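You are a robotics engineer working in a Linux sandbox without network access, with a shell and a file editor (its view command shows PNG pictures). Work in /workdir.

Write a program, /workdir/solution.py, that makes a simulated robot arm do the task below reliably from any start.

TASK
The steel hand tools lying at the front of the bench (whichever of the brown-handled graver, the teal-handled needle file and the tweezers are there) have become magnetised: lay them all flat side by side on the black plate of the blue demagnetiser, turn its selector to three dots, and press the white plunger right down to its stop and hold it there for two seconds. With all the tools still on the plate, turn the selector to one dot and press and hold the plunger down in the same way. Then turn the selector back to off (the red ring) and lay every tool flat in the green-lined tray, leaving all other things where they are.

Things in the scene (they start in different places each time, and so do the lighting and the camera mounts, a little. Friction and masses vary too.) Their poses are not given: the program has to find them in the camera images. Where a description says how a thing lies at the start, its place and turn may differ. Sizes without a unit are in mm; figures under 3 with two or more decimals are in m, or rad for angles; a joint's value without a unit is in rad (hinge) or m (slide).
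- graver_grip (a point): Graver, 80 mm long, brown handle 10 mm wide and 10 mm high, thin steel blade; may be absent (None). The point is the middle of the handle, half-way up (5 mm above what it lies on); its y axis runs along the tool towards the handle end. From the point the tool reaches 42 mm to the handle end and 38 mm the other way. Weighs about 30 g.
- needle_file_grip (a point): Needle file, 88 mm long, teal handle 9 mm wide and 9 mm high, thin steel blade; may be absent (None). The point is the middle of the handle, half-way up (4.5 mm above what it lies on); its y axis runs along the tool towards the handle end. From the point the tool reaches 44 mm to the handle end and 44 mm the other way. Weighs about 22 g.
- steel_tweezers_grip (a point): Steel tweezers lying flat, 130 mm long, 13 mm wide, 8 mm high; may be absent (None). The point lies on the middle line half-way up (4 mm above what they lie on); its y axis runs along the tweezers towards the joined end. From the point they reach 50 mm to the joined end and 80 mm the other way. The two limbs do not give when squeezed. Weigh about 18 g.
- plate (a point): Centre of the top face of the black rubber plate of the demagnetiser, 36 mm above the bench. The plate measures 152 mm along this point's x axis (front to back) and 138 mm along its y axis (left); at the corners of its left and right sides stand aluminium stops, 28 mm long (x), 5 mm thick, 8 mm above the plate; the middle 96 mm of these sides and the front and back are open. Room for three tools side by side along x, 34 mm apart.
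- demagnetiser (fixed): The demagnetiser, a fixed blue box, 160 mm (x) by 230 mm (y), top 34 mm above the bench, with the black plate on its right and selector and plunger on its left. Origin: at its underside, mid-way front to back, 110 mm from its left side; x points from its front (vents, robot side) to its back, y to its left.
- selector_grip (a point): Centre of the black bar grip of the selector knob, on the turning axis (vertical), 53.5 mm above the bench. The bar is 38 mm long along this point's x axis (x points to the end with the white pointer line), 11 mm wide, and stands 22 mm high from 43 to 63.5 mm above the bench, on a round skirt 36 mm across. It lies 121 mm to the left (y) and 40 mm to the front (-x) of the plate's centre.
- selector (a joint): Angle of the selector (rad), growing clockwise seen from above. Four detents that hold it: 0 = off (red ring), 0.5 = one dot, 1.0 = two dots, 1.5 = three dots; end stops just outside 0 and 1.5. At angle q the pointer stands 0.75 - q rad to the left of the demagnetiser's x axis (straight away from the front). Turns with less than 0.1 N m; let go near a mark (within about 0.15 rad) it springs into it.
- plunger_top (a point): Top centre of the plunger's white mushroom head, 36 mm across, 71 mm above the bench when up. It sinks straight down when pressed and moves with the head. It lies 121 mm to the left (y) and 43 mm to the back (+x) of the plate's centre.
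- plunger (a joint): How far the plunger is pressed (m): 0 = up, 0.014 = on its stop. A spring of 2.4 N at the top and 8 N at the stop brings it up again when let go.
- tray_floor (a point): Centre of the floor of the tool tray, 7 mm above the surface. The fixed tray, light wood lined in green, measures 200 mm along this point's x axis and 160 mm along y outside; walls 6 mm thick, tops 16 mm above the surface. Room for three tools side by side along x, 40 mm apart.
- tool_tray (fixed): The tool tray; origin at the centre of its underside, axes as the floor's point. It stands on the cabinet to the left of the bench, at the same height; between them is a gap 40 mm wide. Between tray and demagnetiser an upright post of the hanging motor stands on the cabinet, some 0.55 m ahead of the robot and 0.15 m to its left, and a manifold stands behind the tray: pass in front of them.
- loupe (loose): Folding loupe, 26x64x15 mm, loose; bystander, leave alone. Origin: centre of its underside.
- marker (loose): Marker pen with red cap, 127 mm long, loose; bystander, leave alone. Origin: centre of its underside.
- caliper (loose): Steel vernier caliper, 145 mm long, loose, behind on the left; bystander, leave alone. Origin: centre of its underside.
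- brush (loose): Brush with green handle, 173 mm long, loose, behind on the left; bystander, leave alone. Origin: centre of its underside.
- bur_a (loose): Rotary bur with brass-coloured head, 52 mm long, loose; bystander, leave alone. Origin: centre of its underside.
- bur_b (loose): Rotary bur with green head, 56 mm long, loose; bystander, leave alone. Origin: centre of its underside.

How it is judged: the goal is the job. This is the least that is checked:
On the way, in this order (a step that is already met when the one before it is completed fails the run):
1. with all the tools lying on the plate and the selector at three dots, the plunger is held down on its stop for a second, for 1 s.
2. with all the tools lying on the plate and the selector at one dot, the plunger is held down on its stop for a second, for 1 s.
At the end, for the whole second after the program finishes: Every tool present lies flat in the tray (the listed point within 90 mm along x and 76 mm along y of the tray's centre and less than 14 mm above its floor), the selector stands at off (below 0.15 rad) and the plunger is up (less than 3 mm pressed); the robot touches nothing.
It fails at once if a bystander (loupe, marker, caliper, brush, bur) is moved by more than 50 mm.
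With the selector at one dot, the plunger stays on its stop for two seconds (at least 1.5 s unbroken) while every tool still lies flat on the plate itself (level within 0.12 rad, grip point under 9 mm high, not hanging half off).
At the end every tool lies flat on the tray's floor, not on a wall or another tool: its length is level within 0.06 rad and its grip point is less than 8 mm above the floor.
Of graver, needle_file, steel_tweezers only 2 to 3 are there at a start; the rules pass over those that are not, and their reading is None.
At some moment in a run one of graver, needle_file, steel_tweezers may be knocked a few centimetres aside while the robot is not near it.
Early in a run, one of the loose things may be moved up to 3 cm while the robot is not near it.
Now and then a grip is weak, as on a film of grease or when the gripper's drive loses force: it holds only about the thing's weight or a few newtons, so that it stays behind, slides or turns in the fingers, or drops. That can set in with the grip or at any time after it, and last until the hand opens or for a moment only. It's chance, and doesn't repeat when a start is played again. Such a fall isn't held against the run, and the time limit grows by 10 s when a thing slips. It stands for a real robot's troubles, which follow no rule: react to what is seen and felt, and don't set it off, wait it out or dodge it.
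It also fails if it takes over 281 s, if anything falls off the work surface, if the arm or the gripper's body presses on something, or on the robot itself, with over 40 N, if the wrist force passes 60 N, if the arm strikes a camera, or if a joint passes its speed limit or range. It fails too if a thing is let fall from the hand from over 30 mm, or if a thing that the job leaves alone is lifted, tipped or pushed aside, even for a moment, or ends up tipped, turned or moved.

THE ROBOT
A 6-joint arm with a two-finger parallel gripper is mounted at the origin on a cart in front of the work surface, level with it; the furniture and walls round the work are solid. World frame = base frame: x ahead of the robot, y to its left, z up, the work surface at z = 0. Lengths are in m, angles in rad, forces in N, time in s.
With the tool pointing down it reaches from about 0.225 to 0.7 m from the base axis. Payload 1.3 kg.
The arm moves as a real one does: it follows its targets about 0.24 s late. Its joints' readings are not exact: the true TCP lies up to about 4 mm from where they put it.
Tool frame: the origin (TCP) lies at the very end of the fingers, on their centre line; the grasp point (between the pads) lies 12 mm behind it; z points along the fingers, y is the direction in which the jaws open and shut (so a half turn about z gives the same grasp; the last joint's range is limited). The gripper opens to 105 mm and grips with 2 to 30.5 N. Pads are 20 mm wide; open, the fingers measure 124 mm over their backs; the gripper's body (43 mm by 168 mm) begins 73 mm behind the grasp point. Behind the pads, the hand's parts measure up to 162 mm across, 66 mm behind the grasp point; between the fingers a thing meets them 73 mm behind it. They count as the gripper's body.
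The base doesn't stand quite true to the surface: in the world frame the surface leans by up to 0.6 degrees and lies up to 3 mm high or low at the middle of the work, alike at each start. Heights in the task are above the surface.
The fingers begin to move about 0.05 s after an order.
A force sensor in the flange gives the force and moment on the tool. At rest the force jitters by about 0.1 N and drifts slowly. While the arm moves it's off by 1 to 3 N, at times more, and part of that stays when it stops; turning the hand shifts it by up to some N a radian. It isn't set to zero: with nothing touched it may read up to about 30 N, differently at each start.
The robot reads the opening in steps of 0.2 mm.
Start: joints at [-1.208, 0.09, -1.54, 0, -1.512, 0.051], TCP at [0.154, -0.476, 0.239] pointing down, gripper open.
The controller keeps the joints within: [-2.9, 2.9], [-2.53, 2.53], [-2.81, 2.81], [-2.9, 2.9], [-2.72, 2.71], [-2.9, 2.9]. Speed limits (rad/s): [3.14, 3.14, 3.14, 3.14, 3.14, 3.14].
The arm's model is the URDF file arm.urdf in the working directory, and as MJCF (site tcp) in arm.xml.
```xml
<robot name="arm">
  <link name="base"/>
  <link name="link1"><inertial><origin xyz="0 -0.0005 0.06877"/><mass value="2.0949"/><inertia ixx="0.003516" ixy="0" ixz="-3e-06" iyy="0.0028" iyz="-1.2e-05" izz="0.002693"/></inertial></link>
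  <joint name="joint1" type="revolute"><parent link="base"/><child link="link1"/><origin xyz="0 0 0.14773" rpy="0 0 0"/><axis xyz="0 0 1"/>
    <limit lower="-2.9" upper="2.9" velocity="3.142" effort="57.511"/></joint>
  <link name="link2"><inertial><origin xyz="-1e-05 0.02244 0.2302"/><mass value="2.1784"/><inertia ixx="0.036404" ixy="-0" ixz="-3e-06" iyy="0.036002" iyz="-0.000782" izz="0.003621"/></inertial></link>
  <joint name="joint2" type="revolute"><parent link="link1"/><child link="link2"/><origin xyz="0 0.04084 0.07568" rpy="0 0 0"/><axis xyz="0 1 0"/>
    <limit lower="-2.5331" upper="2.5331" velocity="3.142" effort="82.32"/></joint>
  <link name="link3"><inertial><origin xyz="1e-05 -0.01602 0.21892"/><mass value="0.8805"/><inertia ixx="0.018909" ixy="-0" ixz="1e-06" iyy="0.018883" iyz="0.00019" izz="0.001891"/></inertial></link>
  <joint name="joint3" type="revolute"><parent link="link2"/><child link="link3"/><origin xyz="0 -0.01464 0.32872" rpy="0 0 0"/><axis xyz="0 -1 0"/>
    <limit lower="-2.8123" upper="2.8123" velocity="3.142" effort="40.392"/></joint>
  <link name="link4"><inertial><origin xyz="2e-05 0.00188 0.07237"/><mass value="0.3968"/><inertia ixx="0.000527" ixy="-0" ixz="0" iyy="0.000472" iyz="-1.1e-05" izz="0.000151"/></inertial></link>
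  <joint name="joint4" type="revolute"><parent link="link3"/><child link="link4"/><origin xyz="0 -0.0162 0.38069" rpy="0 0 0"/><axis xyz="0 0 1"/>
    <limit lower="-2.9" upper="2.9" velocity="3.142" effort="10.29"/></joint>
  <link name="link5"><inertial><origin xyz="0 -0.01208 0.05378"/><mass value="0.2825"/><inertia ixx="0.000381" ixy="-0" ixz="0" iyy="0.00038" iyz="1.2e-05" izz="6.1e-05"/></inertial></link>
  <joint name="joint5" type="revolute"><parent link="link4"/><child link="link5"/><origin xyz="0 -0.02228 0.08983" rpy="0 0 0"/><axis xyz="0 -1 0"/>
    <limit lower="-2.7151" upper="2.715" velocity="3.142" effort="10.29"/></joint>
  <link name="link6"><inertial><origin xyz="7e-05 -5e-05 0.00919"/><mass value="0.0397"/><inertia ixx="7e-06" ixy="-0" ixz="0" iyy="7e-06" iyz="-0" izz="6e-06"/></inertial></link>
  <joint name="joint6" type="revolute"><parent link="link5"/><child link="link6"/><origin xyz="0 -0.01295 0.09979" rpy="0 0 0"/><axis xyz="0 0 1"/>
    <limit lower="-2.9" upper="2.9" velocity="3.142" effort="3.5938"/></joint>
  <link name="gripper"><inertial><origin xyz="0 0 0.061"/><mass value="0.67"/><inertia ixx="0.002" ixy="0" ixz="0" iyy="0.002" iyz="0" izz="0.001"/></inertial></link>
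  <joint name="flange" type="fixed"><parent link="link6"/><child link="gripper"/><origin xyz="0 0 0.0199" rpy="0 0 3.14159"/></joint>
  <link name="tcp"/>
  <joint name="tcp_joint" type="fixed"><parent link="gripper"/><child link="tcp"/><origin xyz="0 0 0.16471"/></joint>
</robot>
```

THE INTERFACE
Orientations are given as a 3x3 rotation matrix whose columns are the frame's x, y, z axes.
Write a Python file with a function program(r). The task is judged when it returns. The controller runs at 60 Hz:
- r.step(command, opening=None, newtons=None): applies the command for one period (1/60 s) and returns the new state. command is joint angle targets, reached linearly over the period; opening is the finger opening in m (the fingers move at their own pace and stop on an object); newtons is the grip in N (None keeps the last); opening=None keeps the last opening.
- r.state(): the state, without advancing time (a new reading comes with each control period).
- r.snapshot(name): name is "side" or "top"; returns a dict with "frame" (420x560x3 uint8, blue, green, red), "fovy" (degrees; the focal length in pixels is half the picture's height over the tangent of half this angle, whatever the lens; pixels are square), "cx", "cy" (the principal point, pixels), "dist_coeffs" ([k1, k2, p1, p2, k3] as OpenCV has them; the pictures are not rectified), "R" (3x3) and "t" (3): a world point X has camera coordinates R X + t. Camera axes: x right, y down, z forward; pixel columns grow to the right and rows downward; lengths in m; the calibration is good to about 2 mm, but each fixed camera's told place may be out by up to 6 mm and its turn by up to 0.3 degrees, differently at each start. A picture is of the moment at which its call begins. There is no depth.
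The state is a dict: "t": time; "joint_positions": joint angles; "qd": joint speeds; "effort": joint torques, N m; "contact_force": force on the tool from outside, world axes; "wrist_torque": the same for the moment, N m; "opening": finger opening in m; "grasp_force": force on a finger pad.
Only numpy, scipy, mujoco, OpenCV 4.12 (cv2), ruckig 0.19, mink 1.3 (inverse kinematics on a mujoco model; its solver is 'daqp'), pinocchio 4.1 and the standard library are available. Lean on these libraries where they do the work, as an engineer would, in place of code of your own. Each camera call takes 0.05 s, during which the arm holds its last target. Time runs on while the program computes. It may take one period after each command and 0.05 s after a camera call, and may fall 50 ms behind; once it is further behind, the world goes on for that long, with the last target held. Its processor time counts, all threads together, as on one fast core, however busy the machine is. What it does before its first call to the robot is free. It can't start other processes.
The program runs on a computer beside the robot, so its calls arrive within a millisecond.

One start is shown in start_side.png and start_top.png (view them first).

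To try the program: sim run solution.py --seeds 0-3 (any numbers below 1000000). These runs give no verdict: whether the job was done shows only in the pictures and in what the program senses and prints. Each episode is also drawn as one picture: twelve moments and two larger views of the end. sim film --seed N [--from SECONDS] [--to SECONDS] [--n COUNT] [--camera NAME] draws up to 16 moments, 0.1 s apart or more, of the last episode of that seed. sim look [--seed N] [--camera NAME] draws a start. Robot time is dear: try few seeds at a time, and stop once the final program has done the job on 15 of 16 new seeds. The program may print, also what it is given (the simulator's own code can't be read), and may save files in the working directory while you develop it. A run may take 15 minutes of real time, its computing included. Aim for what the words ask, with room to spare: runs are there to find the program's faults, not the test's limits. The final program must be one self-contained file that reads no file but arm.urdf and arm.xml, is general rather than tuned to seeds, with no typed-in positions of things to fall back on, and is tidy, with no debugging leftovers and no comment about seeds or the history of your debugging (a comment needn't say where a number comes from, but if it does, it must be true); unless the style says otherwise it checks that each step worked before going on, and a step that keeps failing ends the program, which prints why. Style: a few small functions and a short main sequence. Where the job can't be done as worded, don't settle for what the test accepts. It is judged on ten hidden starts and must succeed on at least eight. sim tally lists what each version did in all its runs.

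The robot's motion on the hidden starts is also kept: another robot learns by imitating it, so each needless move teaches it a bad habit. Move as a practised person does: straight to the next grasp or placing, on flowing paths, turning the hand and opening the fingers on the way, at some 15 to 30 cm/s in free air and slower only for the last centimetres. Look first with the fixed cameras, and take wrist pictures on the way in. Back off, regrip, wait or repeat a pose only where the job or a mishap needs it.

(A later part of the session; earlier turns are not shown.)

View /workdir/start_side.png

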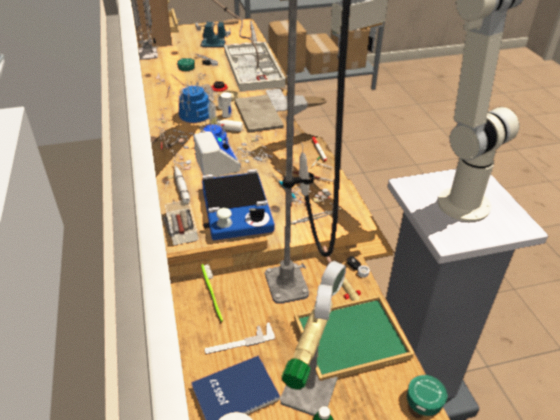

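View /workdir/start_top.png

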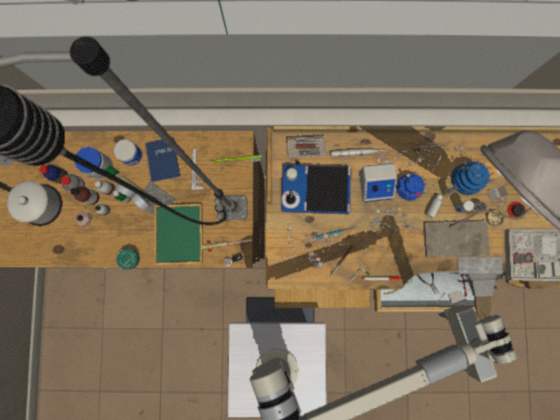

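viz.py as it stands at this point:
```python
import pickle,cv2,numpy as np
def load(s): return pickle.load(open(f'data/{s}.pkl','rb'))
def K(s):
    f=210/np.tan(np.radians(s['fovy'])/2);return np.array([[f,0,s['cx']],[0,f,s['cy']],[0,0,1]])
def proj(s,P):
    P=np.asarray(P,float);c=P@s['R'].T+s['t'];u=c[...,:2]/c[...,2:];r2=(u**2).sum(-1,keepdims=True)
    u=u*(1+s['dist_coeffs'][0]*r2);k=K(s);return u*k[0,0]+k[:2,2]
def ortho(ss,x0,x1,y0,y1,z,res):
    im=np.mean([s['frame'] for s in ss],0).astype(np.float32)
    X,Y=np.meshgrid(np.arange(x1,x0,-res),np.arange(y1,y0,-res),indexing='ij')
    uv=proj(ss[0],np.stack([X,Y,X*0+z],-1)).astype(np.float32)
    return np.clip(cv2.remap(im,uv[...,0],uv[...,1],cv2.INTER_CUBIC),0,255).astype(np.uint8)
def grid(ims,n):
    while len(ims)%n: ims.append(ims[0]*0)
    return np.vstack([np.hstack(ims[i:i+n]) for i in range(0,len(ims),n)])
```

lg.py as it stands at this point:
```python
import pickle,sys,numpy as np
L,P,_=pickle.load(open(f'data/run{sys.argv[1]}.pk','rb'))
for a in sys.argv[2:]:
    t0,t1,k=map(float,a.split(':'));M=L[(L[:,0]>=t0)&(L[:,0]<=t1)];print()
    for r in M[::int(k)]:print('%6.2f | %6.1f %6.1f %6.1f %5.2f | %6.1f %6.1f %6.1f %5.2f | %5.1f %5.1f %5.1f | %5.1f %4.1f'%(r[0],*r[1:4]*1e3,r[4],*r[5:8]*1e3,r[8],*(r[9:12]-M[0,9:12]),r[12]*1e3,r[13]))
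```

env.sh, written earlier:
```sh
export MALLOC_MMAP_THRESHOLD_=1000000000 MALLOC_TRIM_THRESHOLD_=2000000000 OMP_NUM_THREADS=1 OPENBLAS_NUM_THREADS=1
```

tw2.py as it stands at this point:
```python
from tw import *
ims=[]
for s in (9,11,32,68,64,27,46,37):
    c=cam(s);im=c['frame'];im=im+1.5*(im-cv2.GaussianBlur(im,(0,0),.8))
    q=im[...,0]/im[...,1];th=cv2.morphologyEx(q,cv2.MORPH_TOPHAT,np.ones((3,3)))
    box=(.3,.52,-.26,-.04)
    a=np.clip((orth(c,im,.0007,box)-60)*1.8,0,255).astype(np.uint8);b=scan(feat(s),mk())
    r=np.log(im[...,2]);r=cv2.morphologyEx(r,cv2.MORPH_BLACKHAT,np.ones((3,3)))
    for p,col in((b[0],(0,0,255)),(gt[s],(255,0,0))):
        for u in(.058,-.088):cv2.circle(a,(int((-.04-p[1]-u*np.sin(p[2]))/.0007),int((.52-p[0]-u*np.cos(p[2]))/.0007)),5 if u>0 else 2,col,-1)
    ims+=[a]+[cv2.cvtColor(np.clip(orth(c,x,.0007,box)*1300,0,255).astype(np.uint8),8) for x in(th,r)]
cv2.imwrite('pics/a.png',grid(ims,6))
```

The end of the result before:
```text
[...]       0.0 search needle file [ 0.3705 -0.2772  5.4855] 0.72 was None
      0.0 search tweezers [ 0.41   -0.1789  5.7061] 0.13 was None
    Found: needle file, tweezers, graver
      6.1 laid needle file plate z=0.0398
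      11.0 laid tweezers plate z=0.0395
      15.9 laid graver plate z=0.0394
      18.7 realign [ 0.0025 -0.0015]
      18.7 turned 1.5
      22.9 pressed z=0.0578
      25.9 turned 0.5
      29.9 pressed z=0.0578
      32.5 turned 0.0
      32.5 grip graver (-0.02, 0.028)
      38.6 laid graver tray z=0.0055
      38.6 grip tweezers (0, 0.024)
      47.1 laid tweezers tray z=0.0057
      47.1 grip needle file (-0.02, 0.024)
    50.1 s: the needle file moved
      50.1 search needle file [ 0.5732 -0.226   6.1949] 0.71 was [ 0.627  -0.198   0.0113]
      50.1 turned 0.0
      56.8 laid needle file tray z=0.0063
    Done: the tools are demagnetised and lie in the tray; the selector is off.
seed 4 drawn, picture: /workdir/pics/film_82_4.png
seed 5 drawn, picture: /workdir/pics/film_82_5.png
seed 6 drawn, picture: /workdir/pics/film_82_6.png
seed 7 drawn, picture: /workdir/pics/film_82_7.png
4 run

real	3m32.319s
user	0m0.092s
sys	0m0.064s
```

```bash
cd /workdir; . ./env.sh; cat > pv.py <<'E'
import sys
from viz import *
ims=[]
for a in sys.argv[1:]:
    s,*w=a.split(':');L,P,lens=pickle.load(open(f'data/run{s}.pk','rb'))
    Q=[p for p in P if float(w[0])<=p[0]<=float(w[1]) and p[3]!=2] if w else [p for p in P if p[3]>=3]
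    for t,im,q,n in Q:
        o=ortho([dict(lens,frame=im)],.27,.70,-.36,.45,.02,.00125);cv2.putText(o,f'{s} t={t:.1f}',(5,20),0,.6,(255,255,255),2);ims.append(o)
cv2.imwrite('pics/a.png',grid(ims,3))
E
python3 pv.py 4 5 6 7; python3 lg.py 6 40:45:6
```

View /workdir/pics/a.png

View /workdir/pics/film_82_7.png

```text

 40.01 |  578.9 -137.5   42.1  0.01 |  579.9 -137.5   47.7  0.01 |   0.0   0.0   0.0 |  20.1  0.0
 40.11 |  578.9 -137.5   40.3  0.01 |  579.8 -137.4   44.2  0.01 |  -0.1  -0.0   0.9 |  20.1  0.0
 40.21 |  578.9 -137.5   38.5  0.01 |  579.7 -137.4   41.8  0.01 |  -0.1   0.1   1.0 |  20.1  0.0
 40.31 |  578.9 -137.5   36.7  0.01 |  579.4 -137.4   39.5  0.01 |  -0.4   0.3   0.8 |  20.1  0.0
 40.41 |  578.9 -137.5   48.0  0.01 |  579.3 -137.5   37.9  0.01 |  -2.5   1.1   6.1 |  20.1  3.1
 40.51 |  578.9 -137.5   48.0  0.01 |  579.3 -137.5   38.0  0.01 |  -0.7   0.9   5.3 |  20.1  2.4
 40.61 |  578.9 -137.5   39.0  0.01 |  577.8 -137.3   38.1  0.01 |   0.7  -0.5   1.8 |  19.1  0.7
 40.71 |  578.9 -137.5   39.0  0.01 |  577.3 -137.6   38.0  0.01 |  -0.2   0.9   2.2 |   9.4 20.9
 40.81 |  578.9 -137.5   39.0  0.01 |  577.3 -137.6   38.0  0.01 |  -0.1   0.7   2.1 |   9.4 20.8
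 40.91 |  578.9 -137.5   39.2  0.01 |  577.3 -137.6   38.0  0.01 |  -2.1   1.1   3.4 |   9.4 21.0
 41.01 |  578.9 -137.5   43.2  0.01 |  577.9 -137.7   38.2  0.01 |   0.0   0.2  -0.1 |   9.4 20.0
 41.11 |  578.6 -137.3   54.9  0.01 |  577.0 -137.5   41.1  0.01 |  -0.3   0.2  -1.6 |   9.7  2.7
 41.21 |  574.5 -133.8   73.5  0.01 |  576.1 -137.4   52.2  0.01 |   0.2  -0.1  -1.0 |   9.2 20.0
 41.31 |  557.2 -119.3   85.8 -0.00 |  574.0 -134.7   71.8  0.00 |   1.2  -1.1  -0.4 |   9.2 20.0
 41.41 |  536.1 -101.5   90.2 -0.01 |  561.3 -122.4   86.8 -0.01 |   0.8   0.3   0.8 |   9.2 20.0
 41.51 |  515.1  -83.2   92.4 -0.02 |  540.2 -104.9   92.4 -0.02 |  -0.1  -0.3  -1.1 |   9.2 20.0
 41.61 |  494.6  -64.2   93.6 -0.03 |  519.1  -86.5   94.8 -0.02 |   0.7   0.9  -0.3 |   9.2 20.0
 41.71 |  474.8  -44.4   94.3 -0.04 |  498.6  -67.3   96.3 -0.03 |   0.9   0.3  -0.5 |   9.2 20.0
 41.81 |  456.1  -23.6   94.7 -0.05 |  478.8  -47.4   97.1 -0.04 |   0.7   0.3  -0.3 |   9.2 20.0
 41.91 |  438.6   -1.8   94.9 -0.06 |  460.1  -26.5   97.6 -0.05 |   0.4   0.4  -0.8 |   9.2 20.0
 42.01 |  422.9   21.4   95.0 -0.07 |  442.7   -4.6   97.8 -0.06 |   0.2  -0.9  -0.9 |   9.2 20.0
 42.11 |  409.6   46.0   95.0 -0.07 |  427.2   18.6   97.9 -0.07 |  -0.1  -0.7   0.1 |   9.2 20.0
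 42.21 |  399.1   71.9   95.0 -0.08 |  414.2   43.3   98.0 -0.08 |  -0.4  -0.0  -0.5 |   9.2 20.0
 42.31 |  391.5   98.8   95.0 -0.08 |  403.8   69.3   98.1 -0.08 |   0.5   0.8  -0.9 |   9.2 20.0
 42.41 |  386.6  126.4   95.0 -0.08 |  396.0   96.2   98.2 -0.08 |   0.4   0.1  -0.3 |   9.2 20.0
 42.51 |  384.1  154.3   95.0 -0.09 |  389.2  123.1   98.2 -0.09 |  -0.1   0.1  -1.1 |   9.2 20.0
 42.61 |  383.8  182.3   95.0 -0.09 |  385.8  150.6   98.6 -0.09 |  -0.0  -0.4  -0.2 |   9.2 20.0
 42.71 |  385.5  210.2   95.0 -0.09 |  385.2  178.5   99.0 -0.09 |   1.1   0.7  -0.5 |   9.2 20.0
 42.81 |  388.9  238.0   95.0 -0.09 |  386.8  206.4   99.3 -0.09 |   0.5  -0.3  -1.5 |   9.2 20.0
 42.91 |  394.1  265.5   94.9 -0.09 |  390.3  234.3   99.5 -0.09 |  -0.8  -0.1  -0.0 |   9.2 20.0
 43.01 |  401.0  292.6   94.4 -0.09 |  395.7  262.1   99.7 -0.09 |   0.1   0.1  -0.3 |   9.2 20.0
 43.11 |  409.5  319.2   92.7 -0.09 |  402.5  289.3   99.5 -0.09 |  -0.5  -0.0   0.4 |   9.2 20.0
 43.21 |  419.4  344.8   87.4 -0.09 |  411.0  316.1   98.1 -0.09 |  -0.5   1.0   0.0 |   9.2 20.0
 43.31 |  427.3  363.8   69.9 -0.09 |  420.9  341.8   93.1 -0.09 |   0.2  -0.3  -0.0 |   9.2 20.0
 43.41 |  429.0  367.8   45.3 -0.09 |  428.9  360.7   77.1 -0.09 |   1.0   1.6   0.4 |   9.2 20.0
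 43.51 |  429.1  368.1   27.5 -0.09 |  430.7  366.6   53.8 -0.09 |   0.2   0.3  -1.3 |   9.2 20.0
 43.61 |  429.1  368.2   17.7 -0.09 |  432.4  369.0   37.1 -0.09 |   0.1   1.0  -0.5 |   9.2 20.0
 43.71 |  429.1  368.2   14.3 -0.09 |  431.8  368.9   25.0 -0.09 |   0.5   1.2  -0.2 |   9.2 20.0
 43.81 |  429.1  368.2   12.5 -0.09 |  430.9  368.6   18.5 -0.09 |   0.7   0.9  -0.1 |   9.2 20.0
 43.91 |  429.1  368.2   10.7 -0.09 |  430.4  368.6   15.1 -0.09 |   0.4   0.7   0.2 |   9.2 20.0
 44.01 |  429.1  368.2    8.9 -0.09 |  430.0  368.6   12.4 -0.09 |   0.5   0.5   0.2 |   9.2 20.0
 44.11 |  429.1  368.2    7.1 -0.09 |  429.6  368.5    9.9 -0.09 |   0.2   0.6   0.4 |   9.2 20.0
 44.21 |  429.1  368.2   19.6 -0.09 |  429.8  368.7    9.5 -0.09 |  -0.8  -0.5   7.6 |   9.2 20.0
 44.31 |  429.1  368.2   10.6 -0.09 |  429.1  368.1    9.6 -0.09 |   0.8   1.2   2.4 |   9.2 20.0
 44.41 |  429.1  368.2   10.6 -0.09 |  428.1  367.1    9.7 -0.09 |   0.3   0.3  -0.1 |  16.9  0.0
 44.51 |  429.1  368.2   10.6 -0.09 |  428.1  367.1    9.7 -0.09 |   0.2   0.8  -0.1 |  24.1  0.0
 44.61 |  429.1  368.2   11.9 -0.09 |  428.3  367.3    9.8 -0.09 |   0.2   0.9   0.1 |  24.8  0.0
 44.71 |  429.1  368.2   19.4 -0.09 |  428.4  367.4   10.9 -0.09 |   0.5   0.6  -0.4 |  25.0  0.0
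 44.81 |  429.1  368.0   34.8 -0.09 |  427.2  366.4   17.1 -0.09 |   0.6   0.4  -1.2 |  25.0  0.0
 44.91 |  428.4  366.4   57.9 -0.08 |  427.3  366.5   32.4 -0.09 |  -0.2   0.9  -1.8 |  25.0  0.0
```

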